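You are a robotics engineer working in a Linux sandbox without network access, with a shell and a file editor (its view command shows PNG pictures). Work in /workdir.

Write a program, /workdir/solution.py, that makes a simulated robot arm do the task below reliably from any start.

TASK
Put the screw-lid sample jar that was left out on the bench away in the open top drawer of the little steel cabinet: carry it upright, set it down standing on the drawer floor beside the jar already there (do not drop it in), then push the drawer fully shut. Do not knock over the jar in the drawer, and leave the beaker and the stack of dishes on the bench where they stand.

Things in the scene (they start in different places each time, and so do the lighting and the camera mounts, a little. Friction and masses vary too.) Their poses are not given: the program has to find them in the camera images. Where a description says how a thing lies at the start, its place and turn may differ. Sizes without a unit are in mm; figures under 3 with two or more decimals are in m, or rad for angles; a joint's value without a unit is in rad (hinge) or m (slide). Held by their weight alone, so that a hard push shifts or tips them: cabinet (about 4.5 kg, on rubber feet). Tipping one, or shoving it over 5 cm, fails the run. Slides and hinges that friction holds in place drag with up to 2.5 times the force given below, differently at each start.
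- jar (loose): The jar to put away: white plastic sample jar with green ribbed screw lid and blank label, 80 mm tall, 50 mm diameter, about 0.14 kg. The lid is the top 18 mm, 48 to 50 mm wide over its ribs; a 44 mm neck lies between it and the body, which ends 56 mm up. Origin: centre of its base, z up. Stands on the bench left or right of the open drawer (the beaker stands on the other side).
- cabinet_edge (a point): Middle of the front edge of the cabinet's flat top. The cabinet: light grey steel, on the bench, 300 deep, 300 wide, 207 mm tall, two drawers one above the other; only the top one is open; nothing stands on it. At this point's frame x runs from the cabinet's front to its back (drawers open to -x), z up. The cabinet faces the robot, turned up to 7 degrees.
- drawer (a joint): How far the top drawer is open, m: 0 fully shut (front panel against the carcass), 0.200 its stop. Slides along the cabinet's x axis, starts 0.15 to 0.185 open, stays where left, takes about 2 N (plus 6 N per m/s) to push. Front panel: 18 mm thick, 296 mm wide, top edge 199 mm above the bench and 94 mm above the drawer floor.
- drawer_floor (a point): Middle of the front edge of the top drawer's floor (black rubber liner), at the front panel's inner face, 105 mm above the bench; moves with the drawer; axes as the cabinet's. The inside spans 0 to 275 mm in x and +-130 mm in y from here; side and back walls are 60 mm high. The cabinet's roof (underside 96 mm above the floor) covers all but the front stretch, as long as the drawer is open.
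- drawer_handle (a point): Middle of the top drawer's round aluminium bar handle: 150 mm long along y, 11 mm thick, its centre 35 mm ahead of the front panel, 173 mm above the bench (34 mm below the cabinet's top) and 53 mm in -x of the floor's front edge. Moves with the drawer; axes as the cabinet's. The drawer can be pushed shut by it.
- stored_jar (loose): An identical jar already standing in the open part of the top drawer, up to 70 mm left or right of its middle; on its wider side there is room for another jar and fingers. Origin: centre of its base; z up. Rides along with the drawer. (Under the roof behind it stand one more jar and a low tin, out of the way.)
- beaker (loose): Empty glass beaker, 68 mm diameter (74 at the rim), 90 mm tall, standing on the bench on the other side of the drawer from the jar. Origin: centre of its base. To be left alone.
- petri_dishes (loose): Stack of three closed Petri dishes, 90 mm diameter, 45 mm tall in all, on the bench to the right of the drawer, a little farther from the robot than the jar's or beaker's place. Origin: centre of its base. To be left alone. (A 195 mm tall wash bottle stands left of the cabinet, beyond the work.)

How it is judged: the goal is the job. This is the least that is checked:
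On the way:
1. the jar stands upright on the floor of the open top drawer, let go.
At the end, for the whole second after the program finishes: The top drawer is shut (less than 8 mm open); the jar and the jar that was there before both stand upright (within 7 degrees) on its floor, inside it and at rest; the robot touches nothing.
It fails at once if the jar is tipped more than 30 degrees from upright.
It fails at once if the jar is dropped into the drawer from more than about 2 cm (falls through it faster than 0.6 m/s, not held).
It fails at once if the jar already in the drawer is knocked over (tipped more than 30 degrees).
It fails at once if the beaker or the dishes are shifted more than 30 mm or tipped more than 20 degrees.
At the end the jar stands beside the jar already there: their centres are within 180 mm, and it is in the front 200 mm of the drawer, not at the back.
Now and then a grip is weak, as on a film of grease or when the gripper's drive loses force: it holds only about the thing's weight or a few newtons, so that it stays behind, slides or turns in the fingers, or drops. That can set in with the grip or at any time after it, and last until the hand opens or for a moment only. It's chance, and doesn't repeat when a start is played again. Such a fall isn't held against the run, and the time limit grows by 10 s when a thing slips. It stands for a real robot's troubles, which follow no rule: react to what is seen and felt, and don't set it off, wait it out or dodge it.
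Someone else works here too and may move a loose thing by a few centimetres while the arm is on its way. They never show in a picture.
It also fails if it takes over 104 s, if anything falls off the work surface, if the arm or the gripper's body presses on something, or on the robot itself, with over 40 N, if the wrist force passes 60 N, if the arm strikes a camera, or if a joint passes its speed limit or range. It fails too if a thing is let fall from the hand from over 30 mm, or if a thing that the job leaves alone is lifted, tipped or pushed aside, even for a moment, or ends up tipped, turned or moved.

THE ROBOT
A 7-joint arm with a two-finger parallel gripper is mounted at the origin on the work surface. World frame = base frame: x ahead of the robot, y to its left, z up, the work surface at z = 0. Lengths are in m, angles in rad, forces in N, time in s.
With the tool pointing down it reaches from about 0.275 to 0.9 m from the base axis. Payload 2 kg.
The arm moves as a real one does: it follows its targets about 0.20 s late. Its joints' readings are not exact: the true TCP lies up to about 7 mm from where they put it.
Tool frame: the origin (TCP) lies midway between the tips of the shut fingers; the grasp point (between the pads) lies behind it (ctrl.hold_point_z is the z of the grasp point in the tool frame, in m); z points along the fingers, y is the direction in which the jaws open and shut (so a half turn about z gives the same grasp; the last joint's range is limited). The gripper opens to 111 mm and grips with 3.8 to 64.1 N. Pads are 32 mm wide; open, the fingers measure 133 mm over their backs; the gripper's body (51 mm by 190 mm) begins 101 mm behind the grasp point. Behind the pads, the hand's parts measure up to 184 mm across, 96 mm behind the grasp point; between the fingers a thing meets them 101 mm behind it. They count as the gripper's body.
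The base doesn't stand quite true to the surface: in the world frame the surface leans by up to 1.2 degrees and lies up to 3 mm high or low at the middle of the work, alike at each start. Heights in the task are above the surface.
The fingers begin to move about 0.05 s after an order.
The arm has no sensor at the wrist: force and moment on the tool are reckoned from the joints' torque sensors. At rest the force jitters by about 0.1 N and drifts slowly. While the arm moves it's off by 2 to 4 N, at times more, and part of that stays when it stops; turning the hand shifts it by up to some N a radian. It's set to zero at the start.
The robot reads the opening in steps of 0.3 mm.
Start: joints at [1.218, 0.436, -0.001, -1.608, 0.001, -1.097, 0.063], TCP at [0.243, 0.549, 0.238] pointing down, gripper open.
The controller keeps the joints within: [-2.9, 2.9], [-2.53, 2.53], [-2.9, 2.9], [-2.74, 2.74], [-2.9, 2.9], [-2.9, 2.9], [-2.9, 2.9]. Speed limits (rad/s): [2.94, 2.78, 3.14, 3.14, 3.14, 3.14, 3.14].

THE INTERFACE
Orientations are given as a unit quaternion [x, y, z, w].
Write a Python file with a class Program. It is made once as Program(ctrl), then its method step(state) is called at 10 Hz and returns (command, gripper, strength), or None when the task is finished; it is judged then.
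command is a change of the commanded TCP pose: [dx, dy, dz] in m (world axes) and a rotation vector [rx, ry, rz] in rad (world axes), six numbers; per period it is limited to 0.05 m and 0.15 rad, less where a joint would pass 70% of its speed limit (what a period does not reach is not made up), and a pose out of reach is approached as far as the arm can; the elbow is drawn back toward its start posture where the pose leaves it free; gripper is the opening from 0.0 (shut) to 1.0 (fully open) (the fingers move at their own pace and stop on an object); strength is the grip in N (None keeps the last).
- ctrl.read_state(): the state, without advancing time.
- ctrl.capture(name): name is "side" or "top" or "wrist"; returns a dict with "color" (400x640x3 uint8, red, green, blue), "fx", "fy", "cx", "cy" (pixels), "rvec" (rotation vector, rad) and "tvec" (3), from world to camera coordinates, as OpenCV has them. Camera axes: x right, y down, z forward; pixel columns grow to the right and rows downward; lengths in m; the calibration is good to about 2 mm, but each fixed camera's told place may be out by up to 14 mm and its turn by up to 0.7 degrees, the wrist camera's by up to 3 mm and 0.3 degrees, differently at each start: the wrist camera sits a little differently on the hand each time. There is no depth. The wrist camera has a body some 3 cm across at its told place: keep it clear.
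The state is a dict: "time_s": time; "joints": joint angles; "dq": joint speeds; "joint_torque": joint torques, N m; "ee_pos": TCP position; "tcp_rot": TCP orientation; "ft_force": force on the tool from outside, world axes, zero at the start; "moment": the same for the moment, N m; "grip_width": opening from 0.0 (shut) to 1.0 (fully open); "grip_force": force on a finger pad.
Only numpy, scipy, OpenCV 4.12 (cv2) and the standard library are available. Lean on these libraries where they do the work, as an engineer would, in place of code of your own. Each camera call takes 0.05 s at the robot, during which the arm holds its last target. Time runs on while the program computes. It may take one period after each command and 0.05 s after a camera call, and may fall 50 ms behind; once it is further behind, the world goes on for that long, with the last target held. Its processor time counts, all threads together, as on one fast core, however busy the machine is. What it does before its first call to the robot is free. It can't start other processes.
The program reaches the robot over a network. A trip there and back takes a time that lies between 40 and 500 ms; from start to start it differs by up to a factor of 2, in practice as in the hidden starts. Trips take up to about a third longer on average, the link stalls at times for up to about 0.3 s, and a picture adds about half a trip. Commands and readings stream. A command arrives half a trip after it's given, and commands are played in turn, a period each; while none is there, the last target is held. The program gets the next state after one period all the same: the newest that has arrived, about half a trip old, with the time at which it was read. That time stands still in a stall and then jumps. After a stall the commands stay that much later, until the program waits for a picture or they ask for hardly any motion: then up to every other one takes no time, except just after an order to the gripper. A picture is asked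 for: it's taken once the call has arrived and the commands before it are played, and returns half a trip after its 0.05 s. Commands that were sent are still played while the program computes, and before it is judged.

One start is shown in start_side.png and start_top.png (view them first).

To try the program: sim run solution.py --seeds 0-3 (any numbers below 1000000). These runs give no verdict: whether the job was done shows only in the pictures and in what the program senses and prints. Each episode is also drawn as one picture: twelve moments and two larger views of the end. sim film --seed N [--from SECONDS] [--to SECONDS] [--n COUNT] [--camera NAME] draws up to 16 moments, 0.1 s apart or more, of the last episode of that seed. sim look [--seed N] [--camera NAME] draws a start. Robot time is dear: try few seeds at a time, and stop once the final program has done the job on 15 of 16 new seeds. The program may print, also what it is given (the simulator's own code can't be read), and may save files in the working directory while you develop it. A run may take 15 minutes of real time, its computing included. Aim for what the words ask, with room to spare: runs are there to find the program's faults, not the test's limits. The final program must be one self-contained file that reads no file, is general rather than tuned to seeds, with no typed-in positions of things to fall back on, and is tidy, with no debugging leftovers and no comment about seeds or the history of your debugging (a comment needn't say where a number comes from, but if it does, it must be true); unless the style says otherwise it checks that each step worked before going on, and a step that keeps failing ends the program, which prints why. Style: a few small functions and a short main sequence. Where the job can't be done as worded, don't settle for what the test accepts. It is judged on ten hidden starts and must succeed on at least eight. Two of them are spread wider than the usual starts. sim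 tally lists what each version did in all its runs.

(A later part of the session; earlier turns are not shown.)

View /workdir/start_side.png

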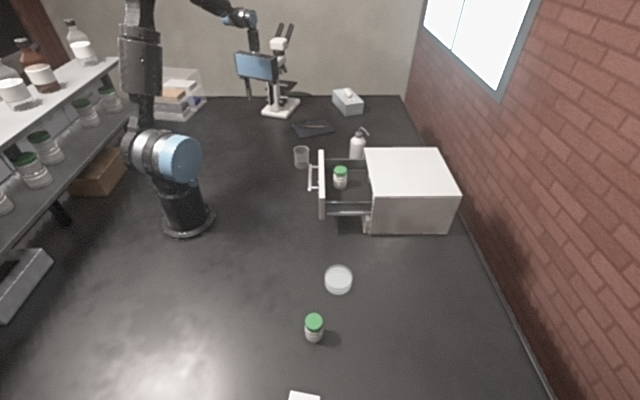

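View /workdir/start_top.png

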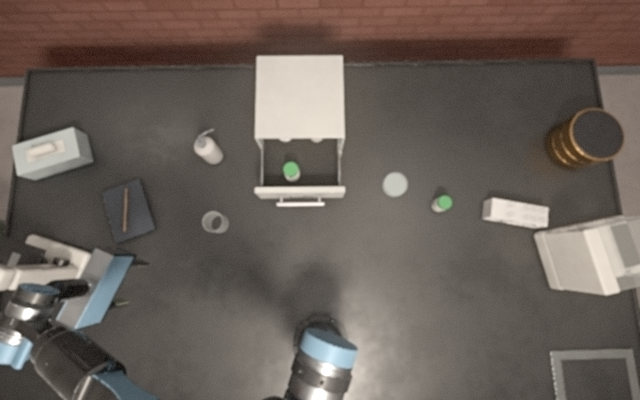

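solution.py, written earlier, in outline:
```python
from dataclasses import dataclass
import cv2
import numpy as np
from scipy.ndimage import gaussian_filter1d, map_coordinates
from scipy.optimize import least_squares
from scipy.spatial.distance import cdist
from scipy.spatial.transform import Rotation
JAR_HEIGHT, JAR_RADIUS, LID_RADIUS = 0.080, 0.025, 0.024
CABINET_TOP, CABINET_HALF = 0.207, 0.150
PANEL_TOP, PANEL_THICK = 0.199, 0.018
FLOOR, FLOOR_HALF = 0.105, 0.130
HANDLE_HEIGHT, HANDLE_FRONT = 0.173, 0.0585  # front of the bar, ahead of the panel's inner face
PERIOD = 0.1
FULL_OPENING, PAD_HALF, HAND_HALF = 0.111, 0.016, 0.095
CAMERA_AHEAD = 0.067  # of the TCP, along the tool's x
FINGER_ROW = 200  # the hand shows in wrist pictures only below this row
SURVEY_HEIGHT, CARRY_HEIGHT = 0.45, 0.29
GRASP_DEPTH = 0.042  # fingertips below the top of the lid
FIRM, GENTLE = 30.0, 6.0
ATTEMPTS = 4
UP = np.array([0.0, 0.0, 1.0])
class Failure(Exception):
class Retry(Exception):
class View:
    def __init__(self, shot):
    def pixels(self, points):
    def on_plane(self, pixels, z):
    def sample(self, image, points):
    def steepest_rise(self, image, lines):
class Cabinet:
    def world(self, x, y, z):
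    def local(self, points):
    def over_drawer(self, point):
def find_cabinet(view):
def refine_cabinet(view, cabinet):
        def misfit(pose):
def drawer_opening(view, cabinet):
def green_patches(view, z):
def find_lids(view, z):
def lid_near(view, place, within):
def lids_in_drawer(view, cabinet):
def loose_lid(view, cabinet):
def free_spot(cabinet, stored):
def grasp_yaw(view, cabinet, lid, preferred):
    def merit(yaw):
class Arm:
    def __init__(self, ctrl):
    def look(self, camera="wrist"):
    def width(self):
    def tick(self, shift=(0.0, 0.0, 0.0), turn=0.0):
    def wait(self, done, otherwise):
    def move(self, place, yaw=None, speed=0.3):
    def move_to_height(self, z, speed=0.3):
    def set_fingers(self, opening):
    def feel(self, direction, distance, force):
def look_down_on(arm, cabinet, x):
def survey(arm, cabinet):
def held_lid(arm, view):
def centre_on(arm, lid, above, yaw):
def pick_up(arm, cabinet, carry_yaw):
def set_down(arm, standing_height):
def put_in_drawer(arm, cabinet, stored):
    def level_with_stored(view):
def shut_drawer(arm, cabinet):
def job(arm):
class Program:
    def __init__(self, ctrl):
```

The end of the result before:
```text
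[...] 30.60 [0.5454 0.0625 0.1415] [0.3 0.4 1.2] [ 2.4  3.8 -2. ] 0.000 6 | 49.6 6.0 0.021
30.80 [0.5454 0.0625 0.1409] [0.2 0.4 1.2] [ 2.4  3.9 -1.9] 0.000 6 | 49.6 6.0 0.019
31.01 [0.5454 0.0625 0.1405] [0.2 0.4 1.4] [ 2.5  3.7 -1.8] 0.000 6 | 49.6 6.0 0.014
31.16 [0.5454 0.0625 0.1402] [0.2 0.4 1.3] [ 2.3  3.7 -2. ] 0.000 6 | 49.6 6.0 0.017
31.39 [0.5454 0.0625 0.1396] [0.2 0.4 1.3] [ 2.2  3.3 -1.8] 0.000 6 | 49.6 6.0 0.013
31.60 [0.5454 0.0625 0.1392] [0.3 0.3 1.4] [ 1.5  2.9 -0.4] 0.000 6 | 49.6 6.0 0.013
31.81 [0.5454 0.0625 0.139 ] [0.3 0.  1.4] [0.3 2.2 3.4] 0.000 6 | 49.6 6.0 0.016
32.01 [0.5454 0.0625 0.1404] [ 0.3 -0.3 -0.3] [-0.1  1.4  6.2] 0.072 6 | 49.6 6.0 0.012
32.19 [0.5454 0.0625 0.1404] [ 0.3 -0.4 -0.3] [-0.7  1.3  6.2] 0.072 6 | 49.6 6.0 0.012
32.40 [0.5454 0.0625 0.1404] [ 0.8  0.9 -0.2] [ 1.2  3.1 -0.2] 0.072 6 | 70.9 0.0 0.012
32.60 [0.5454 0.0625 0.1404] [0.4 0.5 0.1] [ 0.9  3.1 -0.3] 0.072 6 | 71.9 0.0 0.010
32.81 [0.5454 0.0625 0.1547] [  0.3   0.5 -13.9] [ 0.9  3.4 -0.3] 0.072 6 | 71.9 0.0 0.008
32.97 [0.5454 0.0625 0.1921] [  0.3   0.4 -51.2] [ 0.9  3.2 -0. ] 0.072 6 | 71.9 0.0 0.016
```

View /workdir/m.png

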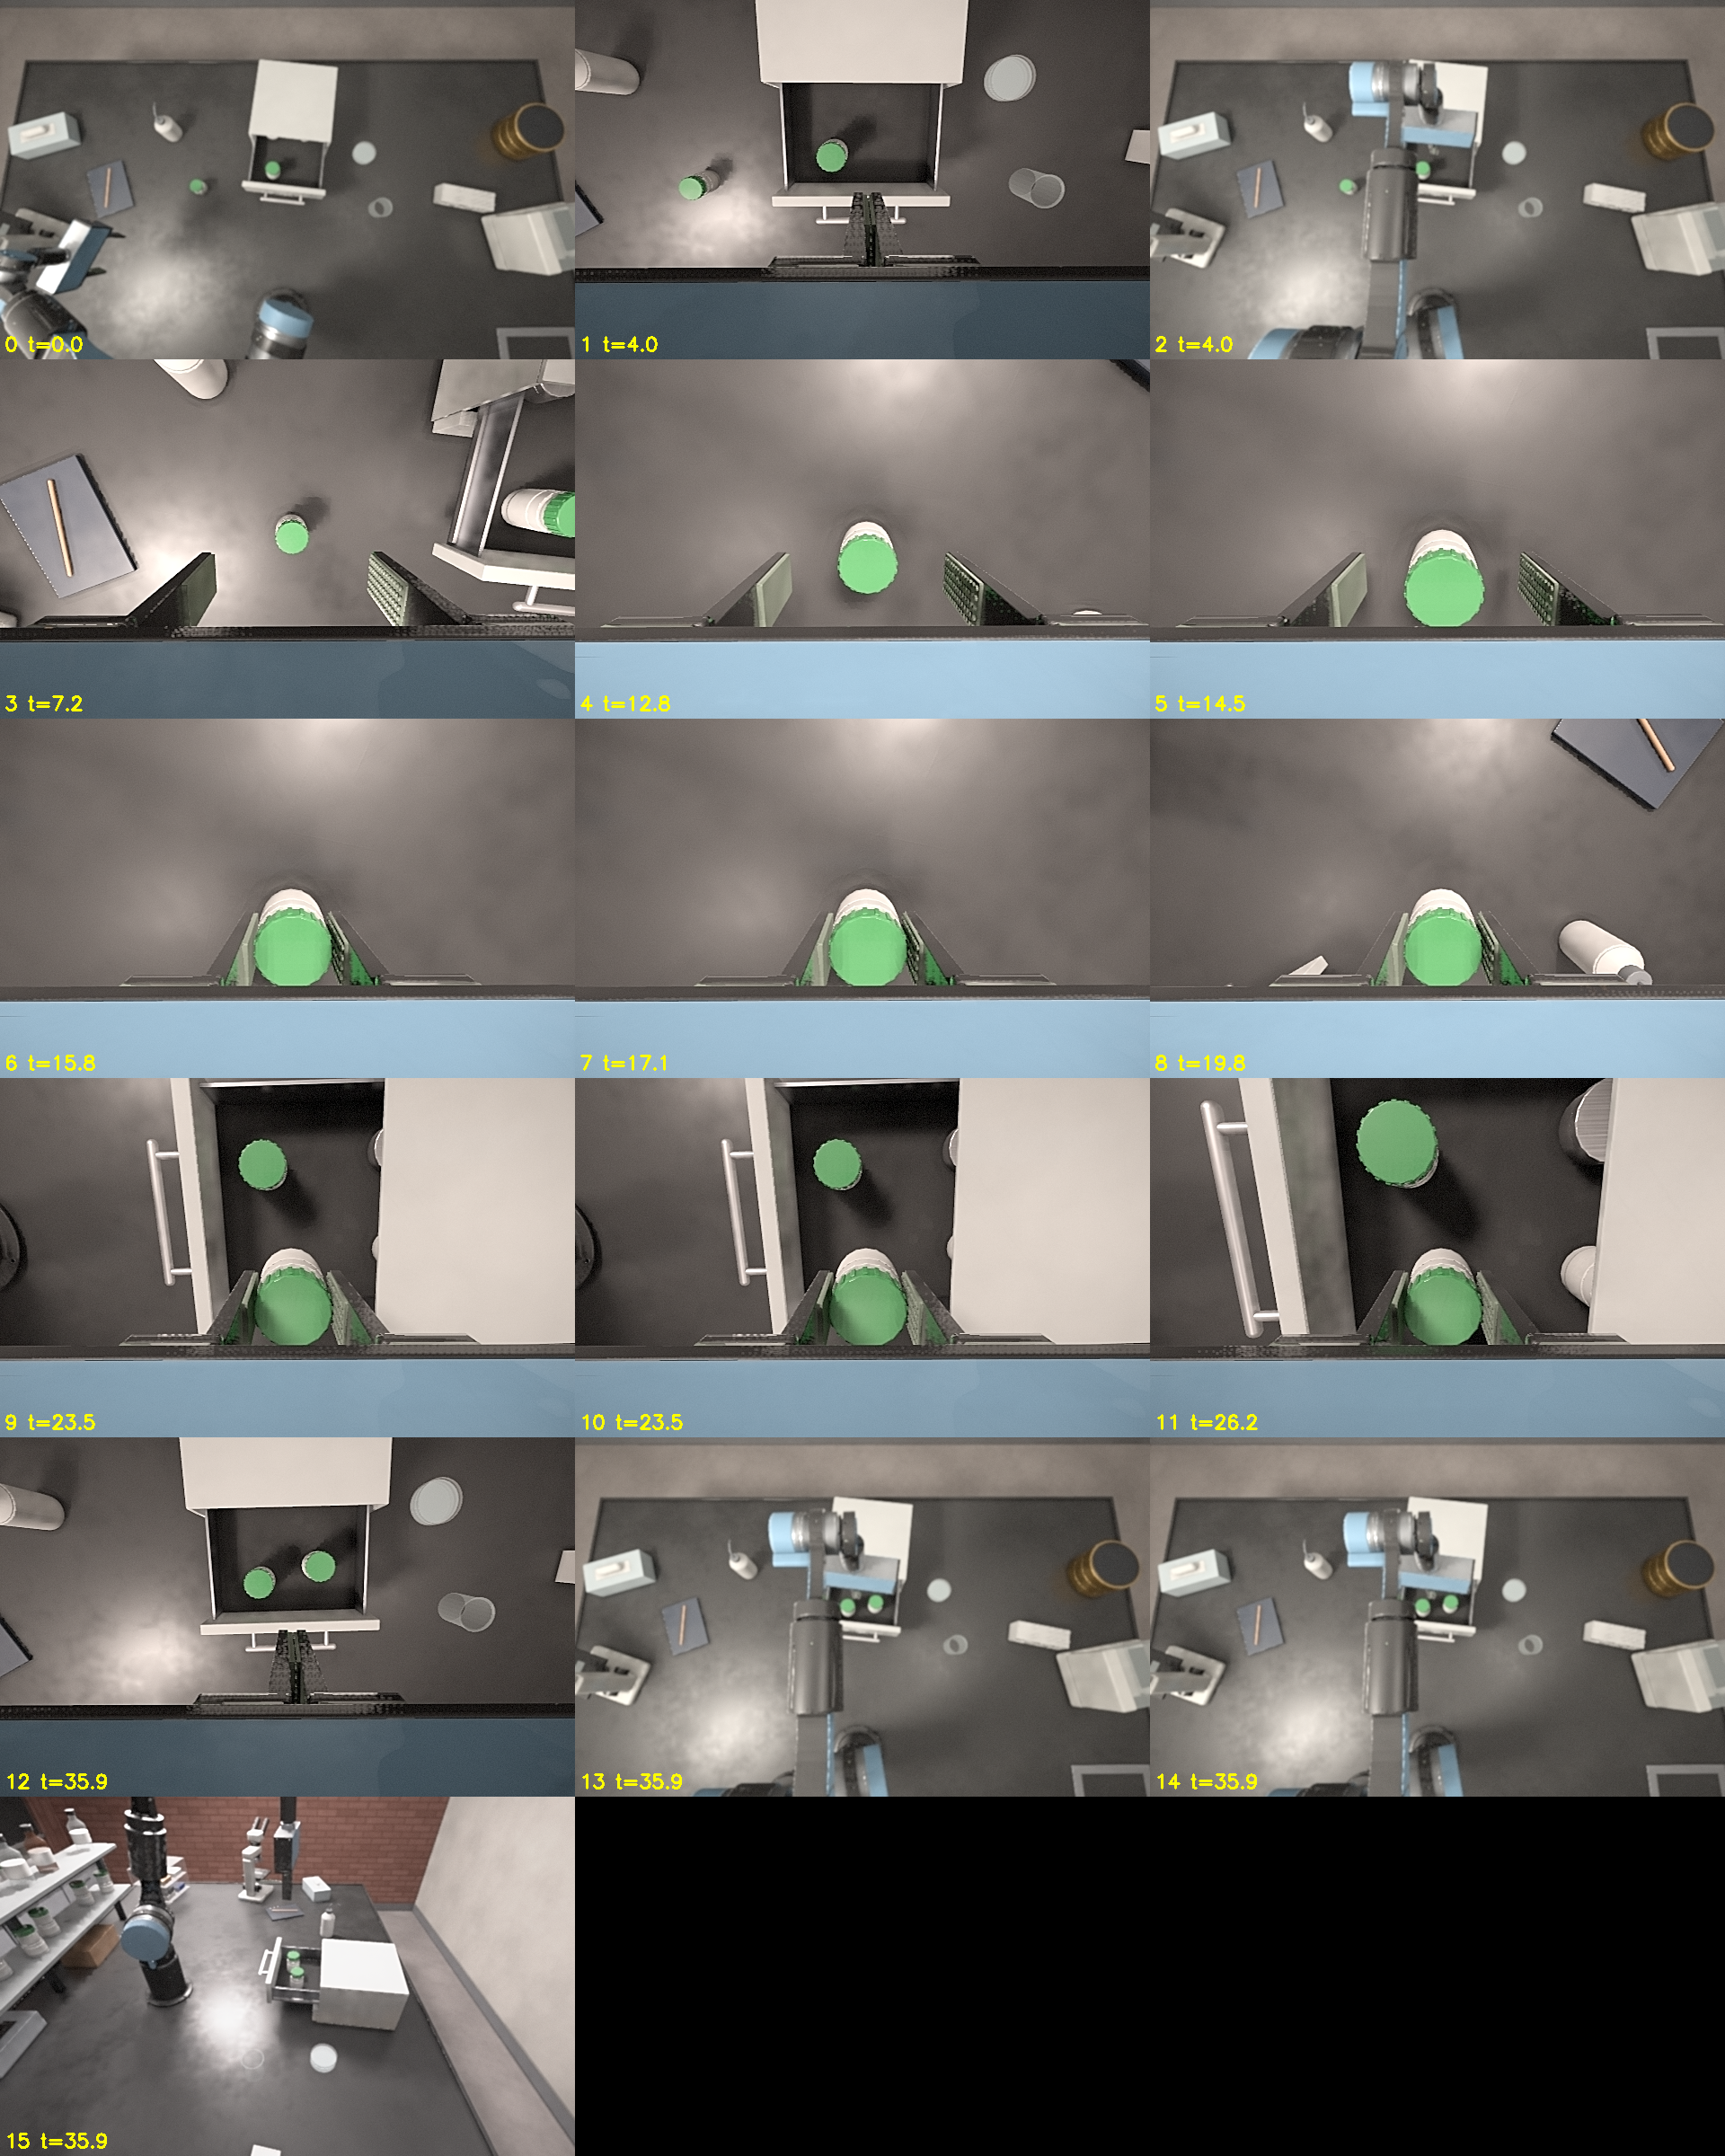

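```bash
cd /workdir; cat > t3.py <<'E'
from solution import *
import pickle
np.set_printoptions(precision=4,suppress=True,linewidth=200)
out=[]
for f,i in (('04a43c95',12),('04a43c95',1),('04eeccc3',12),('04a43c95',11)):
  s=pickle.load(open(f'data/run_{f}.pkl','rb'))['pics'][i]; view=View(s); z=.185
  image = 2 * view.green - 0.75 * (view.red + view.blue)
  angles = np.linspace(0, 2 * np.pi, 60, endpoint=False)
  spokes = np.c_[np.cos(angles), np.sin(angles), 0 * angles][:, None]
  for centre, radius in green_patches(view, z):
        r0=radius
        for reach in (0.35, 0.12):
            rim = view.steepest_rise(image, centre + spokes * radius * np.linspace(1 + reach, 1 - reach, 50)[:, None])
            fit = least_squares(lambda c: np.linalg.norm(rim[:, :2] - c[:2], axis=1) - c[2],[*centre[:2], radius], loss="cauchy", f_scale=0.0005)
            centre, radius = np.r_[fit.x[:2], z], fit.x[2]
        lid = view.centre + (centre - view.centre) * LID_RADIUS / radius
        print(f,i,lid,r0,radius,np.median(abs(fit.fun))/radius)
        c=view.pixels(centre); k=300/(radius/.024*313*.024/(view.centre[2]-z)*3)
        M=np.array([[k,0,150-k*c[0]],[0,k,150-k*c[1]]]); im=cv2.warpAffine(s['color'][...,::-1].copy(),M,(300,300),flags=cv2.INTER_NEAREST)
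        for q in view.pixels(rim): cv2.circle(im,tuple((M@[*q,1]).astype(int)),1,(0,0,255),-1)
        out.append(im)
while len(out)%5: out.append(out[0]*0)
a=np.vstack([np.hstack(out[i:i+5]) for i in range(0,len(out),5)])
e=[cv2.cvtColor(cv2.Canny(cv2.GaussianBlur(pickle.load(open(f'data/run_{f}.pkl','rb'))['pics'][3]['color'],(0,0),1.5),50,100),8) for f in ('04a43c95','04eeccc3')]
cv2.imwrite('m.png',np.vstack([a,np.hstack(e+[np.zeros((400,220,3),np.uint8)])]))
E
python3 t3.py
```

View /workdir/m.png

```text
04a43c95 12 [0.5353 0.0351 0.18  ] 0.025065012580869756 0.02374318611325427 0.022166870335804733
04a43c95 12 [ 0.5525 -0.066   0.2064] 0.02450002170762711 0.025163436834179674 0.027782645588873153
04a43c95 1 [0.4856 0.3542 0.0675] 0.018549230920995696 0.019139491041931165 0.013279804722269023
04a43c95 1 [0.5358 0.0342 0.1847] 0.02507472504749352 0.023986419818530814 0.01287336368615844
04eeccc3 12 [0.5418 0.0636 0.2081] 0.029036385417435005 0.027590160386913573 0.018274780250229345
04eeccc3 12 [0.5126 0.167  0.1835] 0.028497461485004916 0.023803790745382285 0.012026570178275915
04a43c95 11 [ 0.5517 -0.0714  0.2057] 0.02844636293500809 0.027105108620424118 0.026530950959903928
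04a43c95 11 [0.5372 0.0309 0.1833] 0.024583496909343774 0.02377875845543987 0.01779159607864572
```

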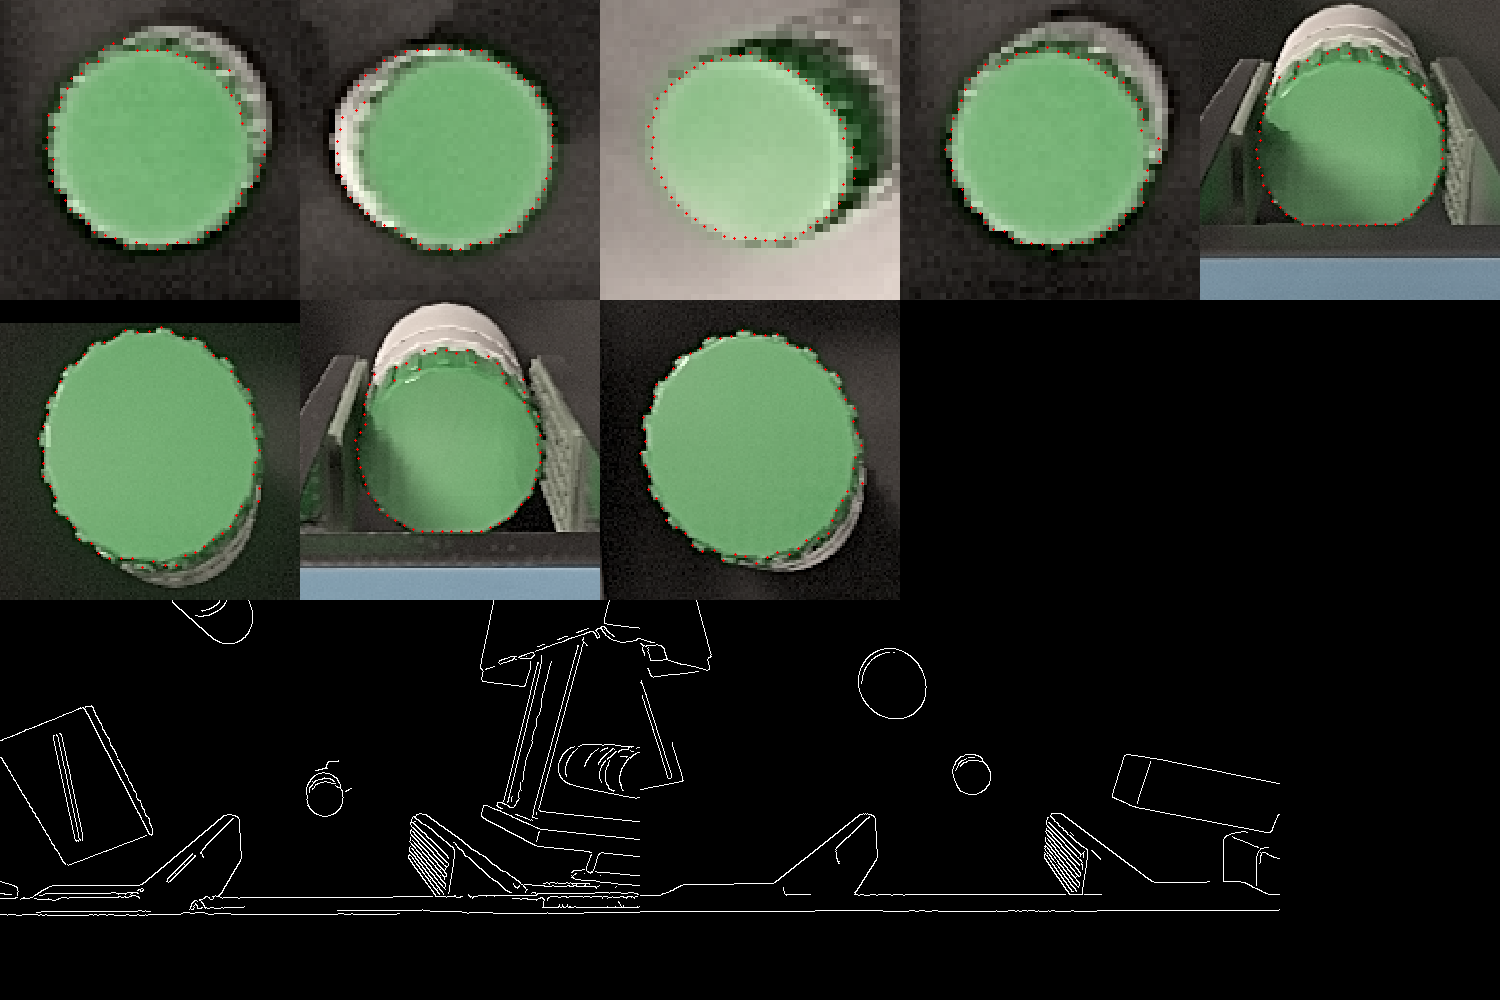

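```bash
cd /workdir; cat > t4.py <<'E'
from solution import *
import pickle,glob
np.set_printoptions(precision=1,suppress=True,linewidth=200)
angles = np.linspace(0, 2 * np.pi, 60, endpoint=False)
spokes = np.c_[np.cos(angles), np.sin(angles), 0 * angles][:, None]
def fitit(view,image,centre,radius,z):
        for reach in (0.35, 0.12):
            rim = view.steepest_rise(image, centre + spokes * radius * np.linspace(1 + reach, 1 - reach, 50)[:, None])
            fit = least_squares(lambda c: np.linalg.norm(rim[:, :2] - c[:2], axis=1) - c[2],[*centre[:2], radius], loss="cauchy", f_scale=0.0005)
            centre, radius = np.r_[fit.x[:2], z], fit.x[2]
        return view.centre + (centre - view.centre) * LID_RADIUS / radius, np.median(abs(fit.fun))/radius
for f in sorted(glob.glob('data/run_*.pkl')):
 for i,s in enumerate(pickle.load(open(f,'rb'))['pics']):
  if s['name']!='wrist': continue
  view=View(s); z=view.centre[2]-.3
  for centre, radius in green_patches(view, z):
    u,v=view.pixels(centre).astype(int); col=np.median(view.color[max(v-5,0):v+6,max(u-5,0):u+6].reshape(-1,3),0)
    d=np.linalg.norm(view.color-col,axis=2)
    ims=[2*view.green-.75*(view.red+view.blue), view.green-.5*(view.red+view.blue), -np.minimum(d,90), np.minimum(view.green,col[1])-np.maximum(view.whiteness-min(col[0],col[2]),0)]
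    R=[fitit(view,im,centre,radius,z) for im in ims]
    if R[0][0][2]<0: continue
    print(f[9:13],i,u,v,'  '.join('%s %.3f'%((l-(s['target'] if abs(l[2]-s['target'][2]-.04)<.015 else 0))*1e3,r) for l,r in R))
E
python3 t4.py
```

```text
04a4 1 131 207 [485.6 354.   67.8] 0.015  [498.1 311.3 128.6] 0.032  [485.7 352.4  70.7] 0.013  [486.6 350.   73.9] 0.016
04a4 1 284 175 [536.   34.1 185.8] 0.015  [537.   33.1 190.6] 0.014  [535.   35.  178.3] 0.014  [536.6  33.6 189.3] 0.015
04a4 3 325 197 [489.5 339.3  75.8] 0.015  [493.  339.6  87.1] 0.014  [488.9 339.   73.4] 0.014  [489.9 339.3  77.8] 0.015
04a4 3 626 173 [538.6  38.7 179.2] 0.029  [541.5  52.9 193.3] 0.018  [532.3  -7.1 127.8] 0.046  [535.7  27.3 165. ] 0.036
04a4 4 324 228 [492.1 338.3  87.9] 0.016  [492.2 338.4  87.3] 0.014  [495.2 336.8  80.3] 0.017  [490.8 339.   91.1] 0.018
04a4 5 327 257 [-0.5  0.9 42. ] 0.017  [-0.3  0.9 40.9] 0.020  [ 0.9 -0.  39. ] 0.023  [-2.4  2.3 45.5] 0.020
04a4 6 327 256 [-0.6  0.6 40.6] 0.030  [ 0.1  0.3 39.9] 0.022  [ 4.  -2.3 31.5] 0.022  [-2.1  1.1 43.7] 0.028
04a4 7 328 256 [-0.6  0.6 40.8] 0.028  [-0.   0.2 40.4] 0.019  [ 4.1 -2.3 31.4] 0.017  [-1.4  1.2 43.2] 0.023
04a4 8 401 281 [727.  337.7   0.2] 0.051  [713.9 342.3  21.3] 0.052  [765.5 333.4 -73.9] 0.053  [ 803.5  324.3 -136.3] 0.047
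04a4 8 326 256 [-0.8  0.7 39.9] 0.025  [-1.1  1.  40.6] 0.025  [-1.3  0.6 39.6] 0.033  [-1.2  1.2 41.6] 0.021
04a4 9 322 255 [ 0.   1.  39.1] 0.029  [-0.   3.  42.9] 0.026  [-0.8 -3.9 30.8] 0.022  [ 0.5  4.2 44.6] 0.032
04a4 9 290 95 [536.7  30.4 186. ] 0.024  [536.6  30.9 185.5] 0.010  [536.2  31.8 181. ] 0.015  [538.2  28.9 195.9] 0.023
04a4 10 322 255 [ 0.1  1.2 39.7] 0.028  [-0.1  2.7 43. ] 0.024  [-0.9 -4.1 31.3] 0.018  [ 0.3  1.7 40.5] 0.036
04a4 10 289 94 [536.6  31.1 183.2] 0.016  [536.8  31.  185.2] 0.009  [536.1  31.8 178.7] 0.012  [536.6  30.9 184.3] 0.018
04a4 11 322 257 [-0.2 -1.  36.9] 0.024  [ 0.1  3.1 43.1] 0.025  [-1.6 -3.2 34.1] 0.025  [ 0.3  4.2 44.7] 0.034
04a4 11 272 71 [537.1  31.  182.6] 0.017  [537.5  30.6 184.2] 0.011  [536.7  31.8 179.9] 0.008  [537.2  31.2 182.2] 0.019
04a4 12 286 163 [535.4  35.  181. ] 0.022  [536.5  33.8 187. ] 0.013  [535.2  35.6 175.1] 0.018  [542.1  27.4 228.6] 0.042
04a4 12 357 143 [553.4 -64.  217.2] 0.032  [550.5 -70.5 180.6] 0.016  [550.3 -70.2 181.9] 0.017  [553.3 -64.8 213.8] 0.029
04ee 1 591 198 [ 477.4 -403.6   69.9] 0.014  [ 478.3 -396.4   76.6] 0.023  [ 478.3 -396.9   77.3] 0.016  [ 478.3 -397.1   77.1] 0.014
04ee 1 285 152 [513.8 171.5 186.3] 0.022  [514.2 171.4 187.1] 0.011  [513.4 172.1 181.4] 0.020  [518.  166.6 219.4] 0.031
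04ee 3 332 175 [ 476.7 -395.7   69. ] 0.022  [ 478.  -395.5   73.6] 0.016  [ 476.1 -396.2   67.2] 0.019  [ 477.  -395.9   72.1] 0.023
04ee 4 316 218 [ 482.  -397.7   70.9] 0.013  [ 481.7 -399.9   75.8] 0.012  [ 482.3 -396.5   67.4] 0.013  [ 482.2 -397.5   70.1] 0.016
04ee 5 323 218 [ 482.  -397.7   70.6] 0.010  [ 481.8 -399.7   75.6] 0.012  [ 482.  -396.6   67.7] 0.013  [ 482.  -397.7   70.8] 0.010
04ee 6 326 254 [ 0.1 -0.6 43.4] 0.017  [-0.1 -3.4 47.3] 0.026  [ 0.2  1.  39.1] 0.023  [ 0.  -0.2 42.9] 0.021
04ee 7 322 254 [ 2.3 -1.  42.7] 0.022  [ 2.4 -4.  46. ] 0.039  [ 2.5 -5.5 48.7] 0.055  [ 1.1 -8.3 51.9] 0.025
04ee 8 322 254 [ 2.5 -1.  42.3] 0.021  [ 2.6 -4.6 45. ] 0.035  [ 2.7 -4.7 45.8] 0.062  [ 1.5 -8.5 52.5] 0.039
04ee 9 321 254 [ 2.3 -0.3 41.4] 0.025  [ 2.3 -3.7 45.2] 0.039  [ 2.7 -0.6 41.5] 0.027  [ 2.5 -0.6 40.6] 0.027
04ee 10 317 255 [-2.9  1.1 42.6] 0.021  [-3.7  5.2 46.8] 0.035  [-3.6  1.2 43.3] 0.019  [-2.9  3.1 44.6] 0.026
04ee 10 298 85 [512.2 166.9 185. ] 0.020  [512.5 166.7 184.8] 0.008  [511.9 167.6 180.8] 0.015  [512.1 166.8 185.2] 0.020
04ee 11 317 255 [-2.9  1.2 42.5] 0.016  [-3.5  4.8 44.5] 0.035  [-3.3  1.3 42.9] 0.039  [-2.9  1.2 42.5] 0.019
04ee 11 299 85 [512.4 167.2 184.6] 0.014  [512.5 166.8 185.4] 0.009  [512.  167.4 181.7] 0.014  [512.4 167.1 185.2] 0.017
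04ee 12 318 255 [-3.9  3.7 47.2] 0.035  [-4.1  5.  48.3] 0.035  [-4.1  0.8 42.9] 0.015  [-3.5  0.9 43.1] 0.017
04ee 12 296 58 [512.6 167.1 183.2] 0.011  [513.  166.7 184.5] 0.012  [512.3 167.5 181.6] 0.013  [512.5 167.2 183. ] 0.012
04ee 13 273 151 [513.5 171.8 184.1] 0.014  [514.  171.2 186.6] 0.013  [513.2 172.5 180.5] 0.014  [514.  171.  189.8] 0.018
04ee 13 347 139 [543.2  69.9 200.2] 0.022  [542.9  67.4 184.7] 0.009  [542.9  66.5 177.9] 0.018  [543.2  71.1 208.3] 0.026
```

```bash
cd /workdir; cat > t4.py <<'E'
from solution import *
import pickle,glob
np.set_printoptions(precision=1,suppress=True,linewidth=200)
angles = np.linspace(0, 2 * np.pi, 60, endpoint=False)
spokes = np.c_[np.cos(angles), np.sin(angles), 0 * angles][:, None]
def fitit(view,image,centre,radius,z,h):
        rim = view.steepest_rise(image, centre + spokes * radius * np.linspace(1.35,.65, 60)[:, None])
        rim = view.pixels(rim)
        def misfit(lid):
            return np.min([np.linalg.norm((view.on_plane(rim,lid[2]-d)-lid)[:,:2],axis=1) for d in np.linspace(0,h,4)],axis=0)/LID_RADIUS-1
        g=view.centre + (centre - view.centre) * LID_RADIUS / radius
        fit=least_squares(misfit,g,loss='cauchy',f_scale=.025)
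        return fit.x, np.median(abs(fit.fun))
for f in sorted(glob.glob('data/run_*.pkl')):
 for i,s in enumerate(pickle.load(open(f,'rb'))['pics']):
  if s['name']!='wrist': continue
  view=View(s); z=view.centre[2]-.3
  for centre, radius in green_patches(view, z):
    u,v=view.pixels(centre).astype(int)
    ch=view.green-.5*(view.red+view.blue); c2=ch/(view.green+100)
    R=[fitit(view,im,centre,radius,z,h) for im,h in ((ch,.009),(ch,.015),(c2,.010),(c2,.016))]
    print(f[9:13],i,u,v,'  '.join('%s %.3f'%((l-(s['target'] if abs(l[2]-s['target'][2]-.04)<.015 else 0))*1e3,r) for l,r in R))
E
python3 t4.py
```

```text
04a4 1 131 207 [490.7 338.8  88.4] 0.025  [486.2 355.   65.9] 0.033  [490.8 339.3  87.9] 0.027  [485.9 359.   60. ] 0.032
04a4 1 284 175 [535.9  34.2 184.5] 0.010  [535.3  34.9 180.8] 0.013  [539.8  31.1 216.9] 0.024  [539.   32.  212.2] 0.022
04a4 3 325 197 [491.1 339.3  81.4] 0.008  [489.8 339.2  77.2] 0.010  [494.2 339.5  98.6] 0.014  [492.9 339.3  94.5] 0.017
04a4 3 626 173 [538.3  30.6 177.7] 0.017  [538.6  32.3 185.6] 0.018  [537.   20.2 167.3] 0.039  [537.   19.4 172.5] 0.043
04a4 4 324 228 [493.3 337.6  84.5] 0.007  [494.4 336.9  81.8] 0.011  [492.3 338.2  90.4] 0.012  [493.4 337.4  87.7] 0.017
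04a4 5 327 257 [ 1.2 -0.2 38.6] 0.013  [ 2.4 -0.9 36.7] 0.012  [ 0.6  0.1 41.6] 0.012  [ 1.9 -0.8 39.4] 0.015
04a4 6 401 281 [ 674.5  350.1 -158.9] 0.143  [ 695.2  345.9 -191.8] 0.147  [ 680.4  348.4 -167.1] 0.130  [ 784.8  326.7 -333.6] 0.078
04a4 6 327 256 [ 1.3 -0.6 37.7] 0.014  [ 2.6 -1.5 35.4] 0.012  [ 0.8 -0.4 40.5] 0.013  [ 2.1 -1.3 38.3] 0.012
04a4 7 401 281 [ 707.4  339.2 -201.1] 0.236  [ 688.7  348.3 -165.1] 0.144  [ 749.4  334.  -262.3] 0.126  [ 790.8  325.3 -332. ] 0.108
04a4 7 328 256 [ 1.1 -0.5 38.2] 0.015  [ 2.4 -1.4 36. ] 0.015  [ 0.8 -0.4 40.5] 0.014  [ 2.1 -1.4 38.3] 0.013
04a4 8 401 281 [675.  351.1  83. ] 0.140  [724.6 343.4   6.3] 0.172  [702.2 345.7  40.7] 0.111  [700.2 345.8  43.6] 0.102
04a4 8 326 256 [ 1.2 -0.6 36.7] 0.015  [ 2.6 -1.6 34.5] 0.012  [ 0.5 -0.2 39.7] 0.013  [ 1.8 -1.2 37.5] 0.013
04a4 9 322 255 [-0.4 -0.6 37.2] 0.018  [-0.5 -2.4 34.8] 0.010  [-0.3  0.1 40.2] 0.013  [-0.3 -1.8 37.4] 0.013
04a4 9 290 95 [536.6  31.2 184.1] 0.009  [536.5  31.4 183.3] 0.010  [537.7  30.4 195.4] 0.015  [537.6  30.6 194.5] 0.015
04a4 10 322 255 [-0.3 -0.9 37.1] 0.017  [-0.4 -2.6 34.8] 0.009  [-0.2 -0.2 39.8] 0.011  [-0.2 -2.  37.4] 0.015
04a4 10 289 94 [536.7  31.2 183.9] 0.013  [536.6  31.4 183.3] 0.014  [537.6  30.  197.5] 0.013  [537.5  30.2 196.4] 0.014
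04a4 11 322 257 [-0.4 -1.  36.6] 0.015  [-0.5 -2.7 34.2] 0.009  [-0.4 -0.2 39.2] 0.016  [-0.4 -2.1 36.4] 0.016
04a4 11 272 71 [537.5  30.8 184.3] 0.018  [537.3  31.1 183.7] 0.019  [538.1  30.2 188. ] 0.018  [537.9  30.5 187.4] 0.017
04a4 12 286 163 [536.   34.3 184. ] 0.011  [535.7  34.8 181.7] 0.014  [538.4  31.9 214.2] 0.026  [538.   32.5 211. ] 0.029
04a4 12 357 143 [550.2 -71.  177.8] 0.010  [550.  -71.4 176.1] 0.009  [551.6 -68.8 206.9] 0.023  [551.4 -69.3 203.7] 0.023
04ee 1 591 198 [ 480.6 -378.2   95.1] 0.032  [ 476.8 -408.5   64.3] 0.022  [ 483.8 -355.6  121.9] 0.017  [ 479.7 -388.7   88.3] 0.029
04ee 1 285 152 [513.9 171.9 183.1] 0.009  [513.6 172.3 181.2] 0.012  [516.  169.  219.1] 0.014  [515.7 169.4 216.6] 0.017
04ee 3 332 175 [ 477.4 -395.6   71.6] 0.009  [ 476.9 -395.8   69.6] 0.011  [ 480.  -394.9   92.7] 0.015  [ 479.3 -395.2   89.6] 0.016
04ee 4 316 218 [ 482.  -398.7   73.2] 0.008  [ 482.1 -397.8   71.3] 0.010  [ 481.8 -400.    78.9] 0.009  [ 481.9 -399.3   77.5] 0.010
04ee 5 323 218 [ 482.  -398.4   72.7] 0.007  [ 482.1 -397.5   70.9] 0.010  [ 481.9 -399.9   78.8] 0.009  [ 482.  -399.    76.9] 0.012
04ee 6 326 254 [-0.  -2.4 45.7] 0.014  [ 0.1 -1.2 44.4] 0.013  [-0.1 -2.7 47.6] 0.012  [-0.  -1.6 46.5] 0.015
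04ee 7 394 280 [ 353.  -106.9 -412.1] 0.116  [ 347.9  -81.4 -456.8] 0.097  [ 358.3 -112.1 -401.2] 0.080  [ 360.7 -109.1 -415. ] 0.089
04ee 7 322 254 [ 2.4 -2.5 44.9] 0.021  [ 2.7 -1.1 43.1] 0.018  [ 2.6 -2.7 46.2] 0.022  [ 3.  -1.3 44.4] 0.018
04ee 8 393 280 [ 357.8 -112.  -389.5] 0.102  [ 359.3 -106.6 -400. ] 0.100  [ 363.4 -116.5 -387.7] 0.115  [ 347.9  -80.3 -446.4] 0.110
04ee 8 322 254 [ 2.6 -2.4 44.3] 0.020  [ 2.7 -1.  42.9] 0.016  [ 2.7 -2.9 46.4] 0.021  [ 3.  -1.5 44.5] 0.021
04ee 9 394 281 [ 356.4 -102.  -159.4] 0.097  [ 351.7  -88.7 -180.5] 0.083  [ 369.6 -131.5 -108.2] 0.097  [ 352.7  -91.9 -172.3] 0.069
04ee 9 321 254 [ 2.5 -2.2 43.9] 0.022  [ 2.6 -1.  42.6] 0.015  [ 2.4 -2.9 46.1] 0.017  [ 2.8 -1.5 44.3] 0.019
04ee 10 317 255 [-3.   2.6 44.6] 0.022  [-2.9  1.2 43. ] 0.015  [-2.7  3.  46.2] 0.024  [-2.5  1.4 44.2] 0.021
04ee 10 298 85 [512.3 167.1 183.5] 0.008  [512.2 167.4 182.6] 0.011  [513.3 165.2 200.7] 0.016  [513.2 165.5 199.5] 0.018
04ee 11 317 255 [-2.9  2.8 44.4] 0.021  [-2.8  1.3 42.9] 0.015  [-2.9  3.4 47.1] 0.023  [-2.6  1.8 45. ] 0.021
04ee 11 299 85 [512.4 167.1 184.2] 0.009  [512.3 167.3 183.3] 0.011  [513.3 165.3 200.1] 0.013  [513.1 165.6 198.8] 0.016
04ee 12 318 255 [-3.6  2.4 45. ] 0.021  [-3.4  1.  43.2] 0.012  [-3.7  3.4 48.7] 0.015  [-3.4  1.8 46.4] 0.020
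04ee 12 296 58 [513.3 166.4 185.9] 0.015  [513.2 166.6 185.5] 0.013  [-31.9 103.2  26.2] 0.013  [-32.  103.6  25.3] 0.014
04ee 13 273 151 [513.6 172.1 182.7] 0.010  [513.3 172.6 180.4] 0.012  [516.1 168.2 217.1] 0.015  [515.7 168.9 213.5] 0.017
04ee 13 347 139 [542.9  67.  182.9] 0.007  [542.9  66.8 181.8] 0.008  [543.3  69.  213.6] 0.029  [543.4  68.5 210.3] 0.031
```

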